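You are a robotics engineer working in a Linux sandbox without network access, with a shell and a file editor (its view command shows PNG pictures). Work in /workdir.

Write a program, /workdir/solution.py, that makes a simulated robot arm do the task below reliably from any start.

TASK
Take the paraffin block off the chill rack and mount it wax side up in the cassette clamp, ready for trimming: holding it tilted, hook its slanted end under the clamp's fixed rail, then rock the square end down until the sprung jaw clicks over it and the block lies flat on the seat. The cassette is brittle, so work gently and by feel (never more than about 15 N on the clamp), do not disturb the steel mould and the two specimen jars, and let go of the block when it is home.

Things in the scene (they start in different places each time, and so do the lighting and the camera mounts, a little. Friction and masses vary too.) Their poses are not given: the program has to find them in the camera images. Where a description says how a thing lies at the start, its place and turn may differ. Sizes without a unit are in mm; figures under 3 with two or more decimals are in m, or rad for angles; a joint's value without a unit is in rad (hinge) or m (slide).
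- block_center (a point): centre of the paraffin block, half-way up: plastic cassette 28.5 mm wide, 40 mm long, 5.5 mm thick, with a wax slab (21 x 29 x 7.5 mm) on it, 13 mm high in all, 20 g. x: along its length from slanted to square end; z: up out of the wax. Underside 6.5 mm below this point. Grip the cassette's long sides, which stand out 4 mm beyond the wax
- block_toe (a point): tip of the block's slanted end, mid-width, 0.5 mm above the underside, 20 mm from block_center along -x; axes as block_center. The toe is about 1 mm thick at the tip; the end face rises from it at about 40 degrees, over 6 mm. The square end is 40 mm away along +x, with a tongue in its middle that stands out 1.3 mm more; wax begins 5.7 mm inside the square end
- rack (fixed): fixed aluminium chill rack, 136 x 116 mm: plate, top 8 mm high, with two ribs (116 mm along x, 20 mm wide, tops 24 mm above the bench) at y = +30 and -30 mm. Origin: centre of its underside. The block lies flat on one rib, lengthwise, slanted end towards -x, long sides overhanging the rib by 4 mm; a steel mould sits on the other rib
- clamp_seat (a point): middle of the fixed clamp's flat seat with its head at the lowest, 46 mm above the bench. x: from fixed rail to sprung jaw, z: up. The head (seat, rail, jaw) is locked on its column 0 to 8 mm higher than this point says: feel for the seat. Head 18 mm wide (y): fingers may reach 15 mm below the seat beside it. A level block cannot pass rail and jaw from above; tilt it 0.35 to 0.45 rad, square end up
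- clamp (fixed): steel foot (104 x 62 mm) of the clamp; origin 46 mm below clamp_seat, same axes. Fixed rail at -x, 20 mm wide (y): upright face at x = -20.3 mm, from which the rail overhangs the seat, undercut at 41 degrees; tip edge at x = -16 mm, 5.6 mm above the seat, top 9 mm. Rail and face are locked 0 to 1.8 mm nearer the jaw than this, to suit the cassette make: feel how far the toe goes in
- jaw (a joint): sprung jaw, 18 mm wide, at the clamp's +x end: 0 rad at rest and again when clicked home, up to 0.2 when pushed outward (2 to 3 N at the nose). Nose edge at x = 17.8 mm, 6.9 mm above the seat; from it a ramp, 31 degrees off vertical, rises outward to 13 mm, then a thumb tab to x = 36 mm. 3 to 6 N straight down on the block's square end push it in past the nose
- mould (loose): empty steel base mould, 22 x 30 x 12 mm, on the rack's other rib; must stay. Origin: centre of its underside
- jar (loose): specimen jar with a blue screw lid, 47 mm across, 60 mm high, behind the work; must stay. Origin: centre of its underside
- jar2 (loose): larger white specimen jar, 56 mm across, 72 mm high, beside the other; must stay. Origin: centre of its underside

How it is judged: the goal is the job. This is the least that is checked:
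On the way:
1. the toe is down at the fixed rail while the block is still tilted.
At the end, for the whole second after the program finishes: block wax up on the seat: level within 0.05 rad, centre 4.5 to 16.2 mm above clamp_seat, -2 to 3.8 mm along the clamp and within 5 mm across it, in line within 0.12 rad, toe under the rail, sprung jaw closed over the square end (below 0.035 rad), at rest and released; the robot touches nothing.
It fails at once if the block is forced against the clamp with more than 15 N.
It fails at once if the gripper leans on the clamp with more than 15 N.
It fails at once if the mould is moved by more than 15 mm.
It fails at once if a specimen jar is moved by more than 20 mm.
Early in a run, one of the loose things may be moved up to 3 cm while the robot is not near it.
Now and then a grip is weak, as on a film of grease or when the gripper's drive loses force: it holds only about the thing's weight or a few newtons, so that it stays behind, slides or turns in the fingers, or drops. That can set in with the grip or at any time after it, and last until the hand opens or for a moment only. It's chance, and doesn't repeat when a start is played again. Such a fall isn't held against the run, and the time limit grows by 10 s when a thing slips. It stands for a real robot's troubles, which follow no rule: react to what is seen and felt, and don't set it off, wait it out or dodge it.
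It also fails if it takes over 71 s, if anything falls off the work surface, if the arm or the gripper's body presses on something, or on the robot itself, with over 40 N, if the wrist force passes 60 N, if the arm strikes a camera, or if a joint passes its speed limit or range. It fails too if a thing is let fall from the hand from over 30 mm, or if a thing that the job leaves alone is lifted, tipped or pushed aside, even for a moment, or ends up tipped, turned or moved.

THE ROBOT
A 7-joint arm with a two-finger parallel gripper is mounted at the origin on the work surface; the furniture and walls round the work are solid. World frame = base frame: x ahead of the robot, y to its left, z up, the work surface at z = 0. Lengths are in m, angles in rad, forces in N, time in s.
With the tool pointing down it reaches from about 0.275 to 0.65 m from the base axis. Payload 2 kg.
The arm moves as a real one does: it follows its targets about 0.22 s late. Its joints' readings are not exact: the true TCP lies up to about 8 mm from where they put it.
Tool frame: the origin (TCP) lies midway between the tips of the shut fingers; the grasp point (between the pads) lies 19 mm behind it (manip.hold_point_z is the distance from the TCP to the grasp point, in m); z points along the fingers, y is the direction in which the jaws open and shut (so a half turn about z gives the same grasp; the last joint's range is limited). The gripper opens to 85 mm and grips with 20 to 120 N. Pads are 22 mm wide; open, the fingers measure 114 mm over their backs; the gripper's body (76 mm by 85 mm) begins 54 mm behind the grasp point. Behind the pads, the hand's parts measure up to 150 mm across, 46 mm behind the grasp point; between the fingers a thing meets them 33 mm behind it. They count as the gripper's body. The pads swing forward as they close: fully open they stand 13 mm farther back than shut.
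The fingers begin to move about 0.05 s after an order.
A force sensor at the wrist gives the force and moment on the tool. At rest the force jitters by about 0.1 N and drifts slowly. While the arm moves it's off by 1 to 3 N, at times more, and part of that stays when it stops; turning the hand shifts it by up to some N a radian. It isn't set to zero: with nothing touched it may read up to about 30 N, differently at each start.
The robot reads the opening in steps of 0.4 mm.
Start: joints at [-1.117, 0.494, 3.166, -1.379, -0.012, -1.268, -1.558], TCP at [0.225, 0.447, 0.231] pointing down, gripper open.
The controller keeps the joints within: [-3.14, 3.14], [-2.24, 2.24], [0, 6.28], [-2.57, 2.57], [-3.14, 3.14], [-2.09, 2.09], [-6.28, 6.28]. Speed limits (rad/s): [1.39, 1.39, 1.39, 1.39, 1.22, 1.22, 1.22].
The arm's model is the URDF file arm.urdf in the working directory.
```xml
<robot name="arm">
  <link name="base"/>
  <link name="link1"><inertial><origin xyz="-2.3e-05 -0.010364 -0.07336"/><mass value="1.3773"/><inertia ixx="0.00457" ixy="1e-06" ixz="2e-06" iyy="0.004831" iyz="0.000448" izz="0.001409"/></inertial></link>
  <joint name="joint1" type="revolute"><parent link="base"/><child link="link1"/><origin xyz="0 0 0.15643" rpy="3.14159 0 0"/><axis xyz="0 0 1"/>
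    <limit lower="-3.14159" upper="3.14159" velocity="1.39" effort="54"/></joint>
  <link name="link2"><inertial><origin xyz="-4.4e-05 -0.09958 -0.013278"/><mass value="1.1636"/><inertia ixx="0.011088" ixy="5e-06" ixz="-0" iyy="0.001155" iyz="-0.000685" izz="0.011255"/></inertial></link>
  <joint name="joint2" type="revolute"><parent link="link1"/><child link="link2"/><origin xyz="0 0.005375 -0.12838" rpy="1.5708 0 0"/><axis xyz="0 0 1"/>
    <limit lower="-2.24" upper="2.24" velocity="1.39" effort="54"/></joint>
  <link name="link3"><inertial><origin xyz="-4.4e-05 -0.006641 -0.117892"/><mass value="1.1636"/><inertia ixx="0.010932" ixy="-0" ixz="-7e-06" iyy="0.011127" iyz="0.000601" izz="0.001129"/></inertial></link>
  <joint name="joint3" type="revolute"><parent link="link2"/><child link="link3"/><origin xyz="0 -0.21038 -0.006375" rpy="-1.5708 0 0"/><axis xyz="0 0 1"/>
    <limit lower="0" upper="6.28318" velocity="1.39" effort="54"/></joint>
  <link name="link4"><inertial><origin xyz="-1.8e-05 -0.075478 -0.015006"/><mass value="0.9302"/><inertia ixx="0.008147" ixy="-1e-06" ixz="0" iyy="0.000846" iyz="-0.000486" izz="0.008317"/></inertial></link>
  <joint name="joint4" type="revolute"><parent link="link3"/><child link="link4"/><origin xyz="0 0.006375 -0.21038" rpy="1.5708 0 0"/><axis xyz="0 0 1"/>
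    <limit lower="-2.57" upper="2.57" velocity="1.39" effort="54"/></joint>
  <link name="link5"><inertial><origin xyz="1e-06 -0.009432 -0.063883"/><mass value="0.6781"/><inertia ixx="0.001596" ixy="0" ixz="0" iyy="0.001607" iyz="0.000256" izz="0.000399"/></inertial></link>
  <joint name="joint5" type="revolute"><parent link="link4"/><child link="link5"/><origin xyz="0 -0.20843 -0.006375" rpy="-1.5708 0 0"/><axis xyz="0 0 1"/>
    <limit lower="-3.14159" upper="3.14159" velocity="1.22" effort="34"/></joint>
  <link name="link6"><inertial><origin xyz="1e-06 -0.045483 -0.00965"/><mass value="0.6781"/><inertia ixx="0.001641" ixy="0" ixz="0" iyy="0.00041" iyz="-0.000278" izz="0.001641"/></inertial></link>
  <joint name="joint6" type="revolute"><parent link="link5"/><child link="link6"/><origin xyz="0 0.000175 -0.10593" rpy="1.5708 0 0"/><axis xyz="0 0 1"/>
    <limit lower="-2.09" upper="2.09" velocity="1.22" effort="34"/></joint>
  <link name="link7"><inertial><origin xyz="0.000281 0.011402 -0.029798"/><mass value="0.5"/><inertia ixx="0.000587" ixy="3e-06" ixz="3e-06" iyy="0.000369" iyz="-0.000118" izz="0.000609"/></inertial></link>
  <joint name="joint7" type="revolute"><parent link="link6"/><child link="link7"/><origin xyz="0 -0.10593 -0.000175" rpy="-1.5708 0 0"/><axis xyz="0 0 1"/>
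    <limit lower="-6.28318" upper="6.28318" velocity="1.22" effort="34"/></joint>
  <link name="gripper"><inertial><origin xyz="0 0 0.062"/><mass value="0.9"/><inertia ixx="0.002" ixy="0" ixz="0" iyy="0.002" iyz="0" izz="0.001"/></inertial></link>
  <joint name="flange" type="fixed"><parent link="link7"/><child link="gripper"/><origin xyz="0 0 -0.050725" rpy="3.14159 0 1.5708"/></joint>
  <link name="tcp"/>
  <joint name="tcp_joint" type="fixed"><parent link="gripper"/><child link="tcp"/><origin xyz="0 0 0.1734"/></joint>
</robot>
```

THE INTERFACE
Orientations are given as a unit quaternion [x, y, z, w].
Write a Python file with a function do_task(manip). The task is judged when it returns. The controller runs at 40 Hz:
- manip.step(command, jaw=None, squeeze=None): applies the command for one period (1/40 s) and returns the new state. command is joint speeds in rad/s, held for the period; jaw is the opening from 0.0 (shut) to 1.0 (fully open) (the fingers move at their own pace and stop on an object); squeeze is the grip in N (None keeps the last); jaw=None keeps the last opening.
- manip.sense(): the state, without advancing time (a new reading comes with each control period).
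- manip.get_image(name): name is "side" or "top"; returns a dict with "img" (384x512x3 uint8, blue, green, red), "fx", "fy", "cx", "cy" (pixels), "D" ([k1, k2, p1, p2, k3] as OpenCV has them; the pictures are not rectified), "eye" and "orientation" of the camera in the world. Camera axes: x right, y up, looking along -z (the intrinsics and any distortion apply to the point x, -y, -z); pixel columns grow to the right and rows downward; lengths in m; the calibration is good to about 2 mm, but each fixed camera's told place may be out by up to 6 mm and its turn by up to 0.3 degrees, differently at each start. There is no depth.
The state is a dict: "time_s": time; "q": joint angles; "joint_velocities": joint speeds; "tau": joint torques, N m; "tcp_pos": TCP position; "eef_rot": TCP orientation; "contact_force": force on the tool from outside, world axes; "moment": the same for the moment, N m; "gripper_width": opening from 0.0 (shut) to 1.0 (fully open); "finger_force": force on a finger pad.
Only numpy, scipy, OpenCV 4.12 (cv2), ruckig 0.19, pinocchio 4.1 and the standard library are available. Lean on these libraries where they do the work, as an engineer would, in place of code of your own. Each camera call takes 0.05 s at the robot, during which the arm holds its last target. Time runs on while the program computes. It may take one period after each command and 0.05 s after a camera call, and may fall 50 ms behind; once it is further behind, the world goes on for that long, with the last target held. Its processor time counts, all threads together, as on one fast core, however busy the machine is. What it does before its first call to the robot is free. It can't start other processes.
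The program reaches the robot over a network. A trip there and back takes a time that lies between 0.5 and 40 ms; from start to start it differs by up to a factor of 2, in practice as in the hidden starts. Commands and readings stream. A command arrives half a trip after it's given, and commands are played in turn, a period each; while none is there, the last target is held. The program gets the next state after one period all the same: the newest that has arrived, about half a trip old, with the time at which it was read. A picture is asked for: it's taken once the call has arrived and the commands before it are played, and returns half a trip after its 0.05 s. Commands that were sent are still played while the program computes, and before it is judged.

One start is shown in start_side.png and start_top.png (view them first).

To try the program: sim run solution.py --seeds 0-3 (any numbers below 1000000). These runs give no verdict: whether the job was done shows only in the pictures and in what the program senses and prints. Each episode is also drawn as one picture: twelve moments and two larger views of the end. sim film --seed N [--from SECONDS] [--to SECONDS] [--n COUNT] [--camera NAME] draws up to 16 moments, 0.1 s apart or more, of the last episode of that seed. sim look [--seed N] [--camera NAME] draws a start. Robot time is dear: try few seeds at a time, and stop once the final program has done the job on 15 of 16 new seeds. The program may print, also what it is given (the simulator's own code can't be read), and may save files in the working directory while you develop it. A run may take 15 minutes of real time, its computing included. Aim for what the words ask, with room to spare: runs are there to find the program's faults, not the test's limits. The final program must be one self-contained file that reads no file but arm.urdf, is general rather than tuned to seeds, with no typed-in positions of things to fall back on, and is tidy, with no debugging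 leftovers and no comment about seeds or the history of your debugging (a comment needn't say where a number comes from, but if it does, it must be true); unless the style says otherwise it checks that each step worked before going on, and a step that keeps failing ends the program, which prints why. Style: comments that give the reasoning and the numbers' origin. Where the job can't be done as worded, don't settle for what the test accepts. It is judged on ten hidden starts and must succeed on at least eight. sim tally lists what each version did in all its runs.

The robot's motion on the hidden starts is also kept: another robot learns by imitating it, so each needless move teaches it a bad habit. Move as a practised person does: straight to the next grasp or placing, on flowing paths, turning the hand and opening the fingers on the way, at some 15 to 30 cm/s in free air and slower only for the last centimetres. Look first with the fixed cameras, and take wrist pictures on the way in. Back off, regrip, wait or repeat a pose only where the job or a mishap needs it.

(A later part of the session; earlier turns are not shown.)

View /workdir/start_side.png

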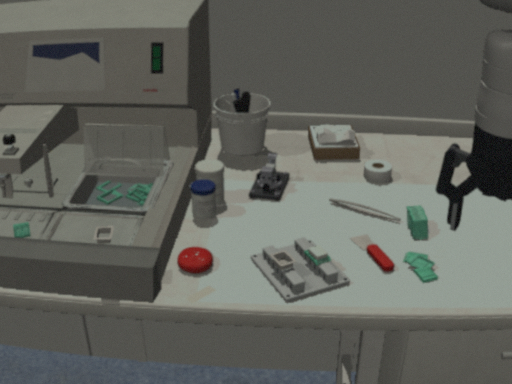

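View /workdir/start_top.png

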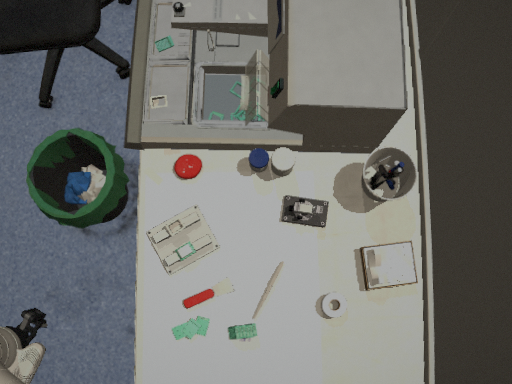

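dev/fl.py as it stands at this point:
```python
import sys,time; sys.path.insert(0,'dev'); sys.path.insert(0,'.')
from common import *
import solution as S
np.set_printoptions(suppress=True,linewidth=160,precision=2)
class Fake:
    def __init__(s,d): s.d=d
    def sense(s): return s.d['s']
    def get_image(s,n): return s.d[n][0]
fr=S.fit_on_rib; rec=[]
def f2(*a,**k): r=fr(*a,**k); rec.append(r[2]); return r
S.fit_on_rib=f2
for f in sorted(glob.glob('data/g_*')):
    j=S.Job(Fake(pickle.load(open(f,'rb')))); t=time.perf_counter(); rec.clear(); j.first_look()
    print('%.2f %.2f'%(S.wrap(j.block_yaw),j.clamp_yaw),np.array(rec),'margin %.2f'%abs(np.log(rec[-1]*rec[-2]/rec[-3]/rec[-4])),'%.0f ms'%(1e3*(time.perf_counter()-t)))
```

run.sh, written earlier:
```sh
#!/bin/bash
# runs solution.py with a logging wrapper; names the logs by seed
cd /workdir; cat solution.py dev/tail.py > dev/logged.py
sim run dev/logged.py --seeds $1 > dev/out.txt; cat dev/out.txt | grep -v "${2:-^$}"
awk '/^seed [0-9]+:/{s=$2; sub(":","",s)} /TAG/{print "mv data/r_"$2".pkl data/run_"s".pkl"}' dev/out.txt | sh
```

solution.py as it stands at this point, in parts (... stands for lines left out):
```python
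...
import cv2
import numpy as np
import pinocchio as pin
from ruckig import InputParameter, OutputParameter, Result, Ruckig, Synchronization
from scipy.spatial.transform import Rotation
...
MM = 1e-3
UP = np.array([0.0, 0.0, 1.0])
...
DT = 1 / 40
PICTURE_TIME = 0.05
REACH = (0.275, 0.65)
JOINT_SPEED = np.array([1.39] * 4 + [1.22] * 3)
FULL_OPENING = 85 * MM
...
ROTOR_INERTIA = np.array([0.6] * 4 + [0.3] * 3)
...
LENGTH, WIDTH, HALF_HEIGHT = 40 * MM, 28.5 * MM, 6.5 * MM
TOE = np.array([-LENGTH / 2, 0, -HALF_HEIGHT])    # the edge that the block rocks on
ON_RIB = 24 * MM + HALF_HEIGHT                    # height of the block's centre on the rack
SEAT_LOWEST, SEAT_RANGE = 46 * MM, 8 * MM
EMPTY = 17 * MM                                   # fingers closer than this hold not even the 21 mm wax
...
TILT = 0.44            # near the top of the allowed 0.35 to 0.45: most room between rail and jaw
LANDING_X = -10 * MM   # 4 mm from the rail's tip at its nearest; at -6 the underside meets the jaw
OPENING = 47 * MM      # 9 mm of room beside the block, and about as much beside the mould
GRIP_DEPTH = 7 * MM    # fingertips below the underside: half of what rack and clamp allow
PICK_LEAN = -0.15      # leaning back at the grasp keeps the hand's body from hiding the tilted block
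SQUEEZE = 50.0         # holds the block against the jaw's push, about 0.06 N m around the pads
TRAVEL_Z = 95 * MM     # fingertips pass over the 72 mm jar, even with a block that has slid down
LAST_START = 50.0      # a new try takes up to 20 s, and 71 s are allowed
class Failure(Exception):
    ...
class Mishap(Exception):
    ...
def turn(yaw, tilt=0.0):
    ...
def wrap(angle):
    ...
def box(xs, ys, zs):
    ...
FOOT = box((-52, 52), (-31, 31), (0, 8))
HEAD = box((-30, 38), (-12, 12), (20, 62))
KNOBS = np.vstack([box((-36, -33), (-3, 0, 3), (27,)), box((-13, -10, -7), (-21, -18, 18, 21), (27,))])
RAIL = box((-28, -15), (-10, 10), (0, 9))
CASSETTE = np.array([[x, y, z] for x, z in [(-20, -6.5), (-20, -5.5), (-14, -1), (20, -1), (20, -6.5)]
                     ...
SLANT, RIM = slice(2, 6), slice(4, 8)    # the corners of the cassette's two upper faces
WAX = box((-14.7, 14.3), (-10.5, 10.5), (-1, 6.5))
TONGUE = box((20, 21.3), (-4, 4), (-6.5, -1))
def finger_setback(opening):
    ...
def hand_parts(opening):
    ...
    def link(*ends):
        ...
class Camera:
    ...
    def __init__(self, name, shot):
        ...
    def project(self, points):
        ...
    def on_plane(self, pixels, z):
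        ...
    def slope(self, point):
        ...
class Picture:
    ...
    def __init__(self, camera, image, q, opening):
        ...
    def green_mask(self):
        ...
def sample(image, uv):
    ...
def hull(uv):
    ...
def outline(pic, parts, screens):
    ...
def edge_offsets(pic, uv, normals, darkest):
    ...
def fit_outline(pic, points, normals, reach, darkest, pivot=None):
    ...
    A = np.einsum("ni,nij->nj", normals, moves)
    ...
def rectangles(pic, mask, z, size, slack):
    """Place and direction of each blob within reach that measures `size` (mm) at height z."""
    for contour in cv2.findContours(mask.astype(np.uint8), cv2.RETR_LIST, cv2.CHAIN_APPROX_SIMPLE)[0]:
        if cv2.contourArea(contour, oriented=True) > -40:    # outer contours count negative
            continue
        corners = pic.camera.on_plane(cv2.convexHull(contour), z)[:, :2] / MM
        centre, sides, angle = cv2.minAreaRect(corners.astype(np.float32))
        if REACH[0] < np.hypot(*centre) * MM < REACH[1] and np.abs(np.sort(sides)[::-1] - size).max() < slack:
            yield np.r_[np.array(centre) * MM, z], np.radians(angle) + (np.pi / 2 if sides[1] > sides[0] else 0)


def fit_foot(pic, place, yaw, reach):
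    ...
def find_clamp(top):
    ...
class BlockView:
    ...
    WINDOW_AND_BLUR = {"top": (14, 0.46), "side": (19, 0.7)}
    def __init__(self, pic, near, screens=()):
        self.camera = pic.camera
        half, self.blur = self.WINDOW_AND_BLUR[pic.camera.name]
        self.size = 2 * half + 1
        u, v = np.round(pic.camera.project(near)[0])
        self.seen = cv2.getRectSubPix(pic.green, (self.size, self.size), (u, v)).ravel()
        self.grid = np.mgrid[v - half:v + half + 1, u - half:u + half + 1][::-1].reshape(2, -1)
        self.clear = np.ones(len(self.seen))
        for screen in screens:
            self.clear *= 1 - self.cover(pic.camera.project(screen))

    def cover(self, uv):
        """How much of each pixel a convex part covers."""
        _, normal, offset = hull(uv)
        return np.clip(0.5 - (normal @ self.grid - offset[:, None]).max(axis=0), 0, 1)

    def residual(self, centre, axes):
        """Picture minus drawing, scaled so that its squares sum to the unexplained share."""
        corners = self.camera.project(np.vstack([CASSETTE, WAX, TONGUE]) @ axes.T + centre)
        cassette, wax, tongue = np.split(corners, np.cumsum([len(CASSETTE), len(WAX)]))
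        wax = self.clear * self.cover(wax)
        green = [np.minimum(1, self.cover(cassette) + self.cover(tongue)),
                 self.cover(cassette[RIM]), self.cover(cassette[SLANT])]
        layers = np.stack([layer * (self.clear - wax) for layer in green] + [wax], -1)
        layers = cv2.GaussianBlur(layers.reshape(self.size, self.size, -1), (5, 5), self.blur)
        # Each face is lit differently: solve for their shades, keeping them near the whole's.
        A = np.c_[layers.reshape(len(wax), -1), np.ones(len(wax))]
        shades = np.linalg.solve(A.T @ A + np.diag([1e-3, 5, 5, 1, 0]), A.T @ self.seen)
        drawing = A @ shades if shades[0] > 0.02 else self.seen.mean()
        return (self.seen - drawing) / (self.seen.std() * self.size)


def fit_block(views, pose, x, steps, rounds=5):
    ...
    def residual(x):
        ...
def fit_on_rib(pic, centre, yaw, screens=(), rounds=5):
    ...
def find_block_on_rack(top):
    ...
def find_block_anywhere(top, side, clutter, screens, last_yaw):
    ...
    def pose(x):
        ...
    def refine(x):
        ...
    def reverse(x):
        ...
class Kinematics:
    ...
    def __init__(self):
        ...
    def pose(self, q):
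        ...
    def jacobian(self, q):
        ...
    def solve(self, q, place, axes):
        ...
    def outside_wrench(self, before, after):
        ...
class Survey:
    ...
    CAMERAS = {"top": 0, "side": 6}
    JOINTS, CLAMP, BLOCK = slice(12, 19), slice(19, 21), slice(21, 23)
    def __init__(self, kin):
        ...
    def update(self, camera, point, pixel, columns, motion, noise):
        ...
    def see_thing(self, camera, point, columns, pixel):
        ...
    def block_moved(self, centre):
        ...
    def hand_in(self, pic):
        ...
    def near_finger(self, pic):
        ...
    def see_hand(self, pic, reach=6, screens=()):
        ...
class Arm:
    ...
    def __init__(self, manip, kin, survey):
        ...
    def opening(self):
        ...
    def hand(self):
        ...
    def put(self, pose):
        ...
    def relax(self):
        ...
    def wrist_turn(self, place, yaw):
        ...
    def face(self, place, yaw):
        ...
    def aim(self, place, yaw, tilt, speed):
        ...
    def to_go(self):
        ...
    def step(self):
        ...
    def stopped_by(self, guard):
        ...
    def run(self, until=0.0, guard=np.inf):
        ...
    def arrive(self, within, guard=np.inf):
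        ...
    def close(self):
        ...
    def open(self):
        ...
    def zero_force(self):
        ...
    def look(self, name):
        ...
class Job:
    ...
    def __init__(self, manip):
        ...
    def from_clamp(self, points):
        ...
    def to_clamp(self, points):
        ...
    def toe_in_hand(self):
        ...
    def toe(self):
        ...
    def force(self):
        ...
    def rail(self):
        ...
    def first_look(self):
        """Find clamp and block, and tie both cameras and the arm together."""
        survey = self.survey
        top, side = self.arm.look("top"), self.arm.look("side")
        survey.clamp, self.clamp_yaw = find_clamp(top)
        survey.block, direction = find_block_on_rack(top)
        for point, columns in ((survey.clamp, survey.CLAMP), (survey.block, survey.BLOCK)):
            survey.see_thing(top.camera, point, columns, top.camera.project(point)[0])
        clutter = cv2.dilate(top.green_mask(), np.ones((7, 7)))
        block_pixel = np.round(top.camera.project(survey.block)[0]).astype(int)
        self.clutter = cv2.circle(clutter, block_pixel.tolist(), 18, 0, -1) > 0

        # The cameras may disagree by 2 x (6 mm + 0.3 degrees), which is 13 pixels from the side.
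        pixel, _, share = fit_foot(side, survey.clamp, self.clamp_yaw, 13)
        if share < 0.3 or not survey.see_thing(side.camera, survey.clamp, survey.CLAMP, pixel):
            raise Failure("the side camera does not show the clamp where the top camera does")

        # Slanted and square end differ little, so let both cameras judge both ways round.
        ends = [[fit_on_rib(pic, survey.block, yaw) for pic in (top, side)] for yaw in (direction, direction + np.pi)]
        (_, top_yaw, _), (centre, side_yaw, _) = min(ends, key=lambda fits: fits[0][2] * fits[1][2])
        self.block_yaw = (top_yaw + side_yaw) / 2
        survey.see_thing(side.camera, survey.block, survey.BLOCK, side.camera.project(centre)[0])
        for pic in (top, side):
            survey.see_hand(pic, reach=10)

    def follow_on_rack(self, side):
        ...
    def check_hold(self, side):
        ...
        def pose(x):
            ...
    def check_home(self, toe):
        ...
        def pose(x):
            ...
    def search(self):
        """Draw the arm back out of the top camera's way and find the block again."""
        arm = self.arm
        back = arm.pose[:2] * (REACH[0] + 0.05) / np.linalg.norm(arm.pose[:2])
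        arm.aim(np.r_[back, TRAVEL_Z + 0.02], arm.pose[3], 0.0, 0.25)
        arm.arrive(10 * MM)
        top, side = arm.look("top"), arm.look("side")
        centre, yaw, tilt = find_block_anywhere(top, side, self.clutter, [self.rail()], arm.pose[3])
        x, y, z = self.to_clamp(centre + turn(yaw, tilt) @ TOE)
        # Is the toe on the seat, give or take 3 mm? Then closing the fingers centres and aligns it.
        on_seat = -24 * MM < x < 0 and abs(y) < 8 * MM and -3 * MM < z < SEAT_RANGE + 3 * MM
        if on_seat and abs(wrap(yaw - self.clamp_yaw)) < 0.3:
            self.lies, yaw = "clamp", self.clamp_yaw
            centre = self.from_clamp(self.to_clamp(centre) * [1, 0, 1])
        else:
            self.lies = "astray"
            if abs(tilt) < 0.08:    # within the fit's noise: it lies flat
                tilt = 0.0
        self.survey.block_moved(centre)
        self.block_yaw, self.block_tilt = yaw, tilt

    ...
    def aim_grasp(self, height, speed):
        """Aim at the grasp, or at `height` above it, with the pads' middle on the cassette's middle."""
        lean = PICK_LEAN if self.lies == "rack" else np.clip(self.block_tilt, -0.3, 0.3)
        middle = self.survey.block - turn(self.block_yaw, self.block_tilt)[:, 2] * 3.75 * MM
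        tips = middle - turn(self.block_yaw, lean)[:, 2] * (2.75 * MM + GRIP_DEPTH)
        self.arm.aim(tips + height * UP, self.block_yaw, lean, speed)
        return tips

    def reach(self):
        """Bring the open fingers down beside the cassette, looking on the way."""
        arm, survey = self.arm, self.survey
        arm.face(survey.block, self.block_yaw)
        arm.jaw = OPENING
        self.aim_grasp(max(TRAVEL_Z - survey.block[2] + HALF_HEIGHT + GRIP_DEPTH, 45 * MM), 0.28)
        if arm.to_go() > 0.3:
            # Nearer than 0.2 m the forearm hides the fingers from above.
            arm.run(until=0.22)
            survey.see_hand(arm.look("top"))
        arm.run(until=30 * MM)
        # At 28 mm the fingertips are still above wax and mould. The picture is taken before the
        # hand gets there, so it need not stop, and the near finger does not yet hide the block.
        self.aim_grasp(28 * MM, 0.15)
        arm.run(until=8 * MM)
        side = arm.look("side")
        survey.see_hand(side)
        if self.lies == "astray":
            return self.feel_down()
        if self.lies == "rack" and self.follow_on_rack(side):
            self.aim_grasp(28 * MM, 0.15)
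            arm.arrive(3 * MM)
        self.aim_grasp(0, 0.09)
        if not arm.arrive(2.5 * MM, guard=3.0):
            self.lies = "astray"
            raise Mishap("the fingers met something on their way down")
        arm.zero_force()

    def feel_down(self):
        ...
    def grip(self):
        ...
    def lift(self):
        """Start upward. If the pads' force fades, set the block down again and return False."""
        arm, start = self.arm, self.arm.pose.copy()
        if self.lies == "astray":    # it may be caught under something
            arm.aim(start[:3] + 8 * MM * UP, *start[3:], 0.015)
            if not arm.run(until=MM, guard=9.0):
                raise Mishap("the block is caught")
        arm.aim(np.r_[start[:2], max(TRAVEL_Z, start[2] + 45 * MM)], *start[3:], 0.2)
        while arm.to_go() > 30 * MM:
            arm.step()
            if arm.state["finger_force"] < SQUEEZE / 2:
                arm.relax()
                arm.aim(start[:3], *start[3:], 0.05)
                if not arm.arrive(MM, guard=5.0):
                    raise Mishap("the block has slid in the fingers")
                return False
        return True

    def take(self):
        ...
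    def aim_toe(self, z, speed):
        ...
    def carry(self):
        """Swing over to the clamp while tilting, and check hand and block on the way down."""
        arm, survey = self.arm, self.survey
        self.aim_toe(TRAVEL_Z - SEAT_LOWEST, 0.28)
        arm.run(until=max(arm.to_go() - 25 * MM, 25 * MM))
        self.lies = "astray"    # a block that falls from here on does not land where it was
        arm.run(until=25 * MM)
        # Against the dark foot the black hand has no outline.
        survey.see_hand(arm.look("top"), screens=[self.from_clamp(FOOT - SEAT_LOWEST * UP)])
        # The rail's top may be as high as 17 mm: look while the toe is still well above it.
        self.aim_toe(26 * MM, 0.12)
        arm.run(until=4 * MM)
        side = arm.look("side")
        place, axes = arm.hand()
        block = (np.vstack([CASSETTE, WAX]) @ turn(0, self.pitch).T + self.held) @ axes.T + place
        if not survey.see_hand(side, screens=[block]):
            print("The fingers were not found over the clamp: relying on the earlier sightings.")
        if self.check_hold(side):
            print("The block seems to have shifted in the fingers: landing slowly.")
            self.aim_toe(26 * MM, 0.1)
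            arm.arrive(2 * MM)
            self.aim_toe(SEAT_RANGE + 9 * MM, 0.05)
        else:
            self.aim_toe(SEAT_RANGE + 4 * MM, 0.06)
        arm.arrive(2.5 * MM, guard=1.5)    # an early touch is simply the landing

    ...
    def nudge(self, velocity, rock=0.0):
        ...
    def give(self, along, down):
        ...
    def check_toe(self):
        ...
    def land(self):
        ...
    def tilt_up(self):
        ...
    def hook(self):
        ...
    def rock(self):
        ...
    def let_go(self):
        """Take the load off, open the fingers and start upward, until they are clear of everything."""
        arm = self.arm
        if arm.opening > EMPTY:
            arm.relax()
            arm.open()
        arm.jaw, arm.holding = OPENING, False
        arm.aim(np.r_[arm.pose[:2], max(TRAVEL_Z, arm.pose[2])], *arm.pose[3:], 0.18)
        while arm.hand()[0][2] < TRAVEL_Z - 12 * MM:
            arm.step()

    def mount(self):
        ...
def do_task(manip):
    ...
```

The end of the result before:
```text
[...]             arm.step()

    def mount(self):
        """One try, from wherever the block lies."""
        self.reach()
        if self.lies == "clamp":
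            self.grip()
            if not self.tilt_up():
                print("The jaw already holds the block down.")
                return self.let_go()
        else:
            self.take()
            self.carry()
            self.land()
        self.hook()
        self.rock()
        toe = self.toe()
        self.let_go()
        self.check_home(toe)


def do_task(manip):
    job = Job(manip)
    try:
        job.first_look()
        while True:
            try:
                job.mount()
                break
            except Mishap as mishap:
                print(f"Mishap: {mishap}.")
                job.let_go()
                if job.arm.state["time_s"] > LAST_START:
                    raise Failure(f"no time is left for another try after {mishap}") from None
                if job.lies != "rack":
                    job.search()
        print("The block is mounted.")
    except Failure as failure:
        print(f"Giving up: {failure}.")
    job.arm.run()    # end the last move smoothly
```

```bash
cd /workdir; export OMP_NUM_THREADS=1; python3 - <<'E'
s=open('solution.py').read()
def rep(a,b):
    global s
    assert s.count(a)==1,(s.count(a),a); s=s.replace(a,b)
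def block(a,b,new):
    global s
    i=s.index(a); j=s.index(b,i); s=s[:i]+new+s[j:]
block("    def residual(self, centre, axes)","        # Each face is lit",'''    def draw(self, centre, axes):
        """Four layers: all that shows of the cassette, its rim, its slanted face, and the wax."""
        corners = self.camera.project(np.vstack([CASSETTE, WAX, TONGUE]) @ axes.T + centre)
        cassette, wax, tongue = np.split(corners, np.cumsum([len(CASSETTE), len(WAX)]))
        wax = self.clear * self.cover(wax)
        green = [np.minimum(1, self.cover(cassette) + self.cover(tongue)),
                 self.cover(cassette[RIM]), self.cover(cassette[SLANT])]
        layers = np.stack([layer * (self.clear - wax) for layer in green] + [wax], -1)
        return cv2.GaussianBlur(layers.reshape(self.size, self.size, -1), (5, 5), self.blur)

    def best_shift(self, centre, axes, reach):
        """The whole-pixel shift, up to `reach`, at which the drawing matches the picture best."""
        around = cv2.getRectSubPix(self.green, (self.size + 2 * reach,) * 2, self.middle)
        scores = cv2.matchTemplate(around, self.draw(centre, axes)[..., 0].astype(np.float32), cv2.TM_CCOEFF)
        return np.array(cv2.minMaxLoc(scores)[3]) - reach

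    def residual(self, centre, axes):
        """Picture minus drawing, scaled so that its squares sum to the unexplained share."""
        layers = self.draw(centre, axes).reshape(len(self.seen), -1)
''')
rep("A = np.c_[layers.reshape(len(wax), -1), np.ones(len(wax))]","A = np.c_[layers, np.ones(len(layers))]")
rep("""        self.camera = pic.camera
        half,""","""        self.camera, self.green = pic.camera, pic.green
        half,""")
rep("""        u, v = np.round(pic.camera.project(near)[0])
        self.seen = cv2.getRectSubPix(pic.green, (self.size, self.size), (u, v)).ravel()""","""        self.middle = u, v = tuple(np.round(pic.camera.project(near)[0]))
        self.seen = cv2.getRectSubPix(pic.green, (self.size, self.size), self.middle).ravel()""")
block("        # The cameras may disagree","        for pic in (top, side):\n            survey.see_hand",'''        # The cameras may disagree by 2 x (6 mm + 0.3 degrees), which is 14 pixels from the side.
        shift = BlockView(side, survey.block).best_shift(survey.block, turn(direction), 14)
        from_side = side.camera.on_plane(side.camera.project(survey.block) + shift, ON_RIB)[0]
        # Slanted and square end differ little, so let both cameras judge both ways round.
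        ends = [(fit_on_rib(top, survey.block, yaw), fit_on_rib(side, from_side, yaw))
                for yaw in (direction, direction + np.pi)]
        (_, top_yaw, _), (from_side, side_yaw, misfit) = min(ends, key=lambda fits: fits[0][2] * fits[1][2])
        pixel = side.camera.project(from_side)[0]
        if misfit > 0.5 or not survey.see_thing(side.camera, survey.block, survey.BLOCK, pixel):
            raise Failure("the side camera does not show the block where the top camera does")
        self.block_yaw = (top_yaw + side_yaw) / 2

        pixel, _, share = fit_foot(side, survey.clamp, self.clamp_yaw, 4)
        if share > 0.35:    # a jar may hide the foot
            survey.see_thing(side.camera, survey.clamp, survey.CLAMP, pixel)
''')
rep("if REACH[0] < np.hypot(*centre) * MM < REACH[1] and np.abs(np.sort(sides)[::-1] - size).max() < slack:",
    "within_reach = REACH[0] < np.hypot(*centre) * MM < REACH[1] + 0.02    # the camera may be out that far\n        if within_reach and np.abs(np.sort(sides)[::-1] - size).max() < slack:")
rep("(REACH[0] + 0.05)","(REACH[0] + 0.025)")
rep("arm.aim(start[:3], *start[3:], 0.05)","arm.aim(start[:3], *start[3:], 0.03)")
rep("""        while arm.hand()[0][2] < TRAVEL_Z - 12 * MM:
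            arm.step()
""","""        for _ in range(round(2 / DT)):
            if arm.hand()[0][2] > TRAVEL_Z - 12 * MM:
                break
            arm.step()
""")
rep("""        middle = self.survey.block - turn""","""        # The cassette is 5.5 mm thick, so its middle is 3.75 mm below the block's centre.
        middle = self.survey.block - turn""")
rep("""        self.aim_grasp(max(TRAVEL_Z""","""        # First to travel height, and at least 45 mm over the grasp; the descent is blended in.
        self.aim_grasp(max(TRAVEL_Z""")
rep("""            self.aim_toe(SEAT_RANGE + 9 * MM, 0.05)
        else:
            self.aim_toe(SEAT_RANGE + 4 * MM, 0.06)""","""            self.aim_toe(SEAT_RANGE + 9 * MM, 0.05)
        else:
            self.aim_toe(SEAT_RANGE + 4 * MM, 0.06)    # twice the survey's error above the highest seat""")
open('solution.py','w').write(s)
E
python3 dev/fl.py | awk '{print $1,$2,$(NF-2)}' | paste -sd'|'
t(){ echo "$1" > dev/fault.txt; dev/run.sh $2 "# see\|drawn\|^. run\|first_look\|\[0. 0.\]"; rm dev/fault.txt; }
t "carry 0.15 29.5 0.25" 36; t "carry 0.6 29.5 0.25" 37;  t "carry 1.0 29.5 0.25" 38; t "rock 0.7 28.3 99" 39
```

```text
-0.74 -1.46 0.93|-0.84 -1.67 0.71|-1.39 -1.94 0.87|-1.69 -1.87 0.71|-0.49 -1.48 0.65|-0.53 -1.52 1.29|-1.32 -1.53 0.60|-1.04 -1.70 0.73|-1.44 -1.93 0.42|-0.49 -1.86 0.73|-0.89 -1.90 0.73|-0.85 -1.81 0.63|-0.51 -1.64 1.19|-1.56 -1.39 0.54|-0.72 -1.42 1.21|-1.42 -1.47 0.58|-1.38 -1.23 0.97|-0.44 -1.58 0.56|-0.98 -1.30 0.51|-1.09 -1.35 0.79
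seed 36: ran (55.06 s, 2.84 s of it while the program computed)
  peaks : {'wrist_N': 19.94, 'joint_speed': 0.79}
       # fit follow_on_rack [449.66 190.56   5.06] 0.095
       # grip ('3.67', ([-0.52, -0.  , 13.  ]), 27.0, 49)
       # FAULT ['carry', '0.15', '29.5', '0.25'] 4.38
    Mishap: the block slipped out of the fingers.
       # fit refine [482.72 201.68  26.2    1.96   0.07  -0.37] 0.279
       # fit refine [482.36 201.86  24.39   5.11  -0.1    0.38] 0.234
       # fit refine [482.66 201.74  26.47   8.24   0.05  -0.36] 0.282
       # search ('6.40', 'astray', ([482.36, 201.86,  24.39]), ([-323.65,  132.65,  -21.61]), 5.11, -0.1)
    Mishap: the fingers did not close on the cassette's sides.
       # fit refine [475.71 198.75  22.55   1.91   0.12   0.06] 0.291
       # fit refine [476.53 199.63  17.36   5.13  -0.32   0.01] 0.219
       # fit refine [475.72 198.68  21.8    8.2    0.16   0.06] 0.294
       # search ('12.89', 'astray', ([476.53, 199.63,  17.36]), ([-323.59,  125.97,  -28.64]), 5.13, -0.32)
    Mishap: the fingers met something on their way down.
       # fit refine [475.66 198.7   22.61   1.92   0.12   0.06] 0.293
       # fit refine [476.43 199.58  17.49   5.13  -0.31   0.01] 0.225
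       # fit refine [475.62 198.68  22.02   8.2    0.15   0.06] 0.294
       # search ('18.18', 'astray', ([476.43, 199.58,  17.49]), ([-323.58,  126.02,  -28.51]), 5.13, -0.31)
    Mishap: the fingers met something on their way down.
       # fit refine [475.53 198.63  22.56   1.91   0.12   0.06] 0.293
       # fit refine [476.39 199.58  16.87   5.13  -0.34   0.01] 0.220
       # fit refine [475.94 198.67  20.7    8.23   0.21   0.04] 0.313
       # search ('23.49', 'astray', ([476.39, 199.58,  16.87]), ([-323.6 ,  126.07,  -29.13]), 5.13, -0.34)
    Mishap: the fingers met something on their way down.
       # fit refine [475.5  198.64  22.64   1.91   0.12   0.06] 0.293
       # fit refine [476.22 199.48  17.99   5.12  -0.28  -0.  ] 0.232
       # fit refine [475.41 198.59  22.43   8.19   0.13   0.07] 0.292
       # search ('28.78', 'astray', ([476.22, 199.48,  17.99]), ([-323.56,  125.93,  -28.01]), 5.12, -0.28)
    Mishap: the fingers met something on their way down.
       # fit refine [475.5  198.7   22.65   1.92   0.12   0.07] 0.294
       # fit refine [476.21 199.5   17.94   5.12  -0.28   0.  ] 0.231
       # fit refine [475.47 198.67  22.42   8.2    0.13   0.06] 0.295
       # search ('34.11', 'astray', ([476.21, 199.5 ,  17.94]), ([-323.57,  125.96,  -28.06]), 5.12, -0.28)
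    Mishap: the fingers met something on their way down.
       # fit refine [475.48 198.67  22.59   1.92   0.12   0.06] 0.292
       # fit refine [476.3  199.55  17.2    5.12  -0.32   0.  ] 0.222
       # fit refine [475.48 198.61  21.91   8.2    0.15   0.06] 0.293
       # search ('39.42', 'astray', ([476.3 , 199.55,  17.2 ]), ([-323.59,  126.07,  -28.8 ]), 5.12, -0.32)
    Mishap: the fingers met something on their way down.
       # fit refine [475.47 198.63  22.64   1.91   0.12   0.06] 0.293
       # fit refine [476.29 199.54  17.01   5.13  -0.33   0.  ] 0.224
       # fit refine [475.61 198.65  21.35   8.21   0.18   0.06] 0.302
       # search ('44.73', 'astray', ([476.29, 199.54,  17.01]), ([-323.58,  126.08,  -28.99]), 5.13, -0.33)
    Mishap: the fingers met something on their way down.
       # fit refine [475.47 198.63  22.7    1.91   0.12   0.06] 0.294
       # fit refine [476.29 199.54  17.17   5.13  -0.33   0.01] 0.224
       # fit refine [475.52 198.67  21.88   8.21   0.16   0.06] 0.299
       # search ('49.96', 'astray', ([476.29, 199.54,  17.17]), ([-323.58,  126.09,  -28.83]), 5.13, -0.33)
    Mishap: the fingers met something on their way down.
    Giving up: no time is left for another try after the fingers met something on their way down.
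seed 37: ran (23.41 s, 0.25 s of it while the program computed)
  peaks : {'wrist_N': 5.96, 'joint_speed': 0.61}
       # fit follow_on_rack [440.49 131.47   5.35] 0.067
       # grip ('3.90', ([-0.65, -0.  , 12.9 ]), 27.0, 49)
       # FAULT ['carry', '0.6', '29.5', '0.25'] 5.05
    Mishap: the block slipped out of the fingers.
       # fit refine [465.07  29.25   7.24   2.31  -0.05  -0.01] 0.102
       # fit refine [465.02  29.24   6.55   5.45   0.     0.02] 0.073
       # fit refine [465.06  29.25   7.27   8.59  -0.05  -0.02] 0.102
       # search ('7.17', 'astray', ([465.02,  29.24,   6.55]), ([-137.57,  -56.8 ,  -39.45]), 5.45, 0.0)
       # grip ('12.10', ([-0.14, -0.  ,  6.07]), 26.3, 49)
       # fit check_hold [ 0.78 -0.01] 0.135
       # land ('16.96', ([-9.98, -0.03,  6.07]), 0.44, 49)
       # hook ('18.46', ([-17.63,   0.07,   6.17]), 0.442, 49)
       # rock ('21.13', ([-19.82,   0.18,   6.45]), -0.008, 50)
       # fit check_home [-0.02 -0.33 -0.04] 0.217
    The block is mounted.
seed 38: ran (25.87 s, 0.36 s of it while the program computed)
  peaks : {'wrist_N': 5.1, 'joint_speed': 0.79}
       # fit follow_on_rack [458.6  180.05   5.04] 0.047
       # grip ('3.72', ([-0.51, -0.  , 12.97]), 27.0, 49)
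       # FAULT ['carry', '1.0', '29.5', '0.25'] 5.27
    Mishap: the block slipped out of the fingers.
       # fit refine [470.1   -6.58   6.96   1.25  -0.07   0.01] 0.064
       # fit refine [470.4   -6.49   5.81   4.4   -0.02  -0.01] 0.067
       # fit refine [470.39  -6.45   5.93   4.4   -0.01  -0.01] 0.067
       # search ('7.29', 'astray', ([470.39,  -6.45,   5.93]), ([-161.68,   27.17,  -40.07]), 4.4, 0.0)
       # grip ('12.16', ([ 0.07, -0.  ,  6.07]), 26.3, 49)
       # fit check_hold [ 2.4  -0.09] 0.392
    The block seems to have shifted in the fingers: landing slowly.
       # land ('19.34', ([-9.99, -0.04,  0.4 ]), 0.44, 49)
       # hook ('20.82', ([-17.73,   0.06,   0.46]), 0.442, 49)
       # rock ('23.57', ([-20.65,   0.48,   0.99]), -0.011, 50)
       # fit check_home [-1.03 -0.24  0.02] 0.194
    The block is mounted.
seed 39: ran (28.57 s, 0.48 s of it while the program computed)
  peaks : {'wrist_N': 4.57, 'joint_speed': 0.83}
       # fit follow_on_rack [511.42 144.99   4.91] 0.086
       # grip ('3.67', ([-0.54, -0.  , 12.99]), 27.0, 49)
       # fit check_hold [ 1.26 -0.03] 0.204
       # land ('9.10', ([-9.97, -0.03,  1.71]), 0.44, 49)
       # hook ('10.70', ([-18.28,   0.1 ,   1.81]), 0.442, 49)
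       # FAULT ['rock', '0.7', '28.3', '99'] 11.40
    Mishap: the block slides in the fingers.
       # fit refine [ 484.39 -139.66   58.46    1.59   -0.25    0.03] 0.126
       # fit refine [ 484.42 -139.75   57.66    4.74    0.18    0.01] 0.115
       # fit refine [ 484.4  -139.7    58.2     7.87   -0.26    0.03] 0.126
       # search ('18.16', 'clamp', ([ 484.44, -139.75,   57.66]), ([-2.08, -0.  , 11.66]), -1.55, 0.18)
       # grip ('21.07', ([ 0.06,  0.  , 13.11]), 27.0, 49)
       # tilt_up ('22.54', ([-19.5 ,  -0.1 ,   1.84]), 0.401, 49)
       # hook ('22.77', ([-19.31,   0.01,   1.97]), 0.435, 49)
       # rock ('26.22', ([-21.59,   0.05,   1.73]), -0.054, 50)
       # fit check_home [-0.13 -0.03 -0.03] 0.175
    The block is mounted.
```

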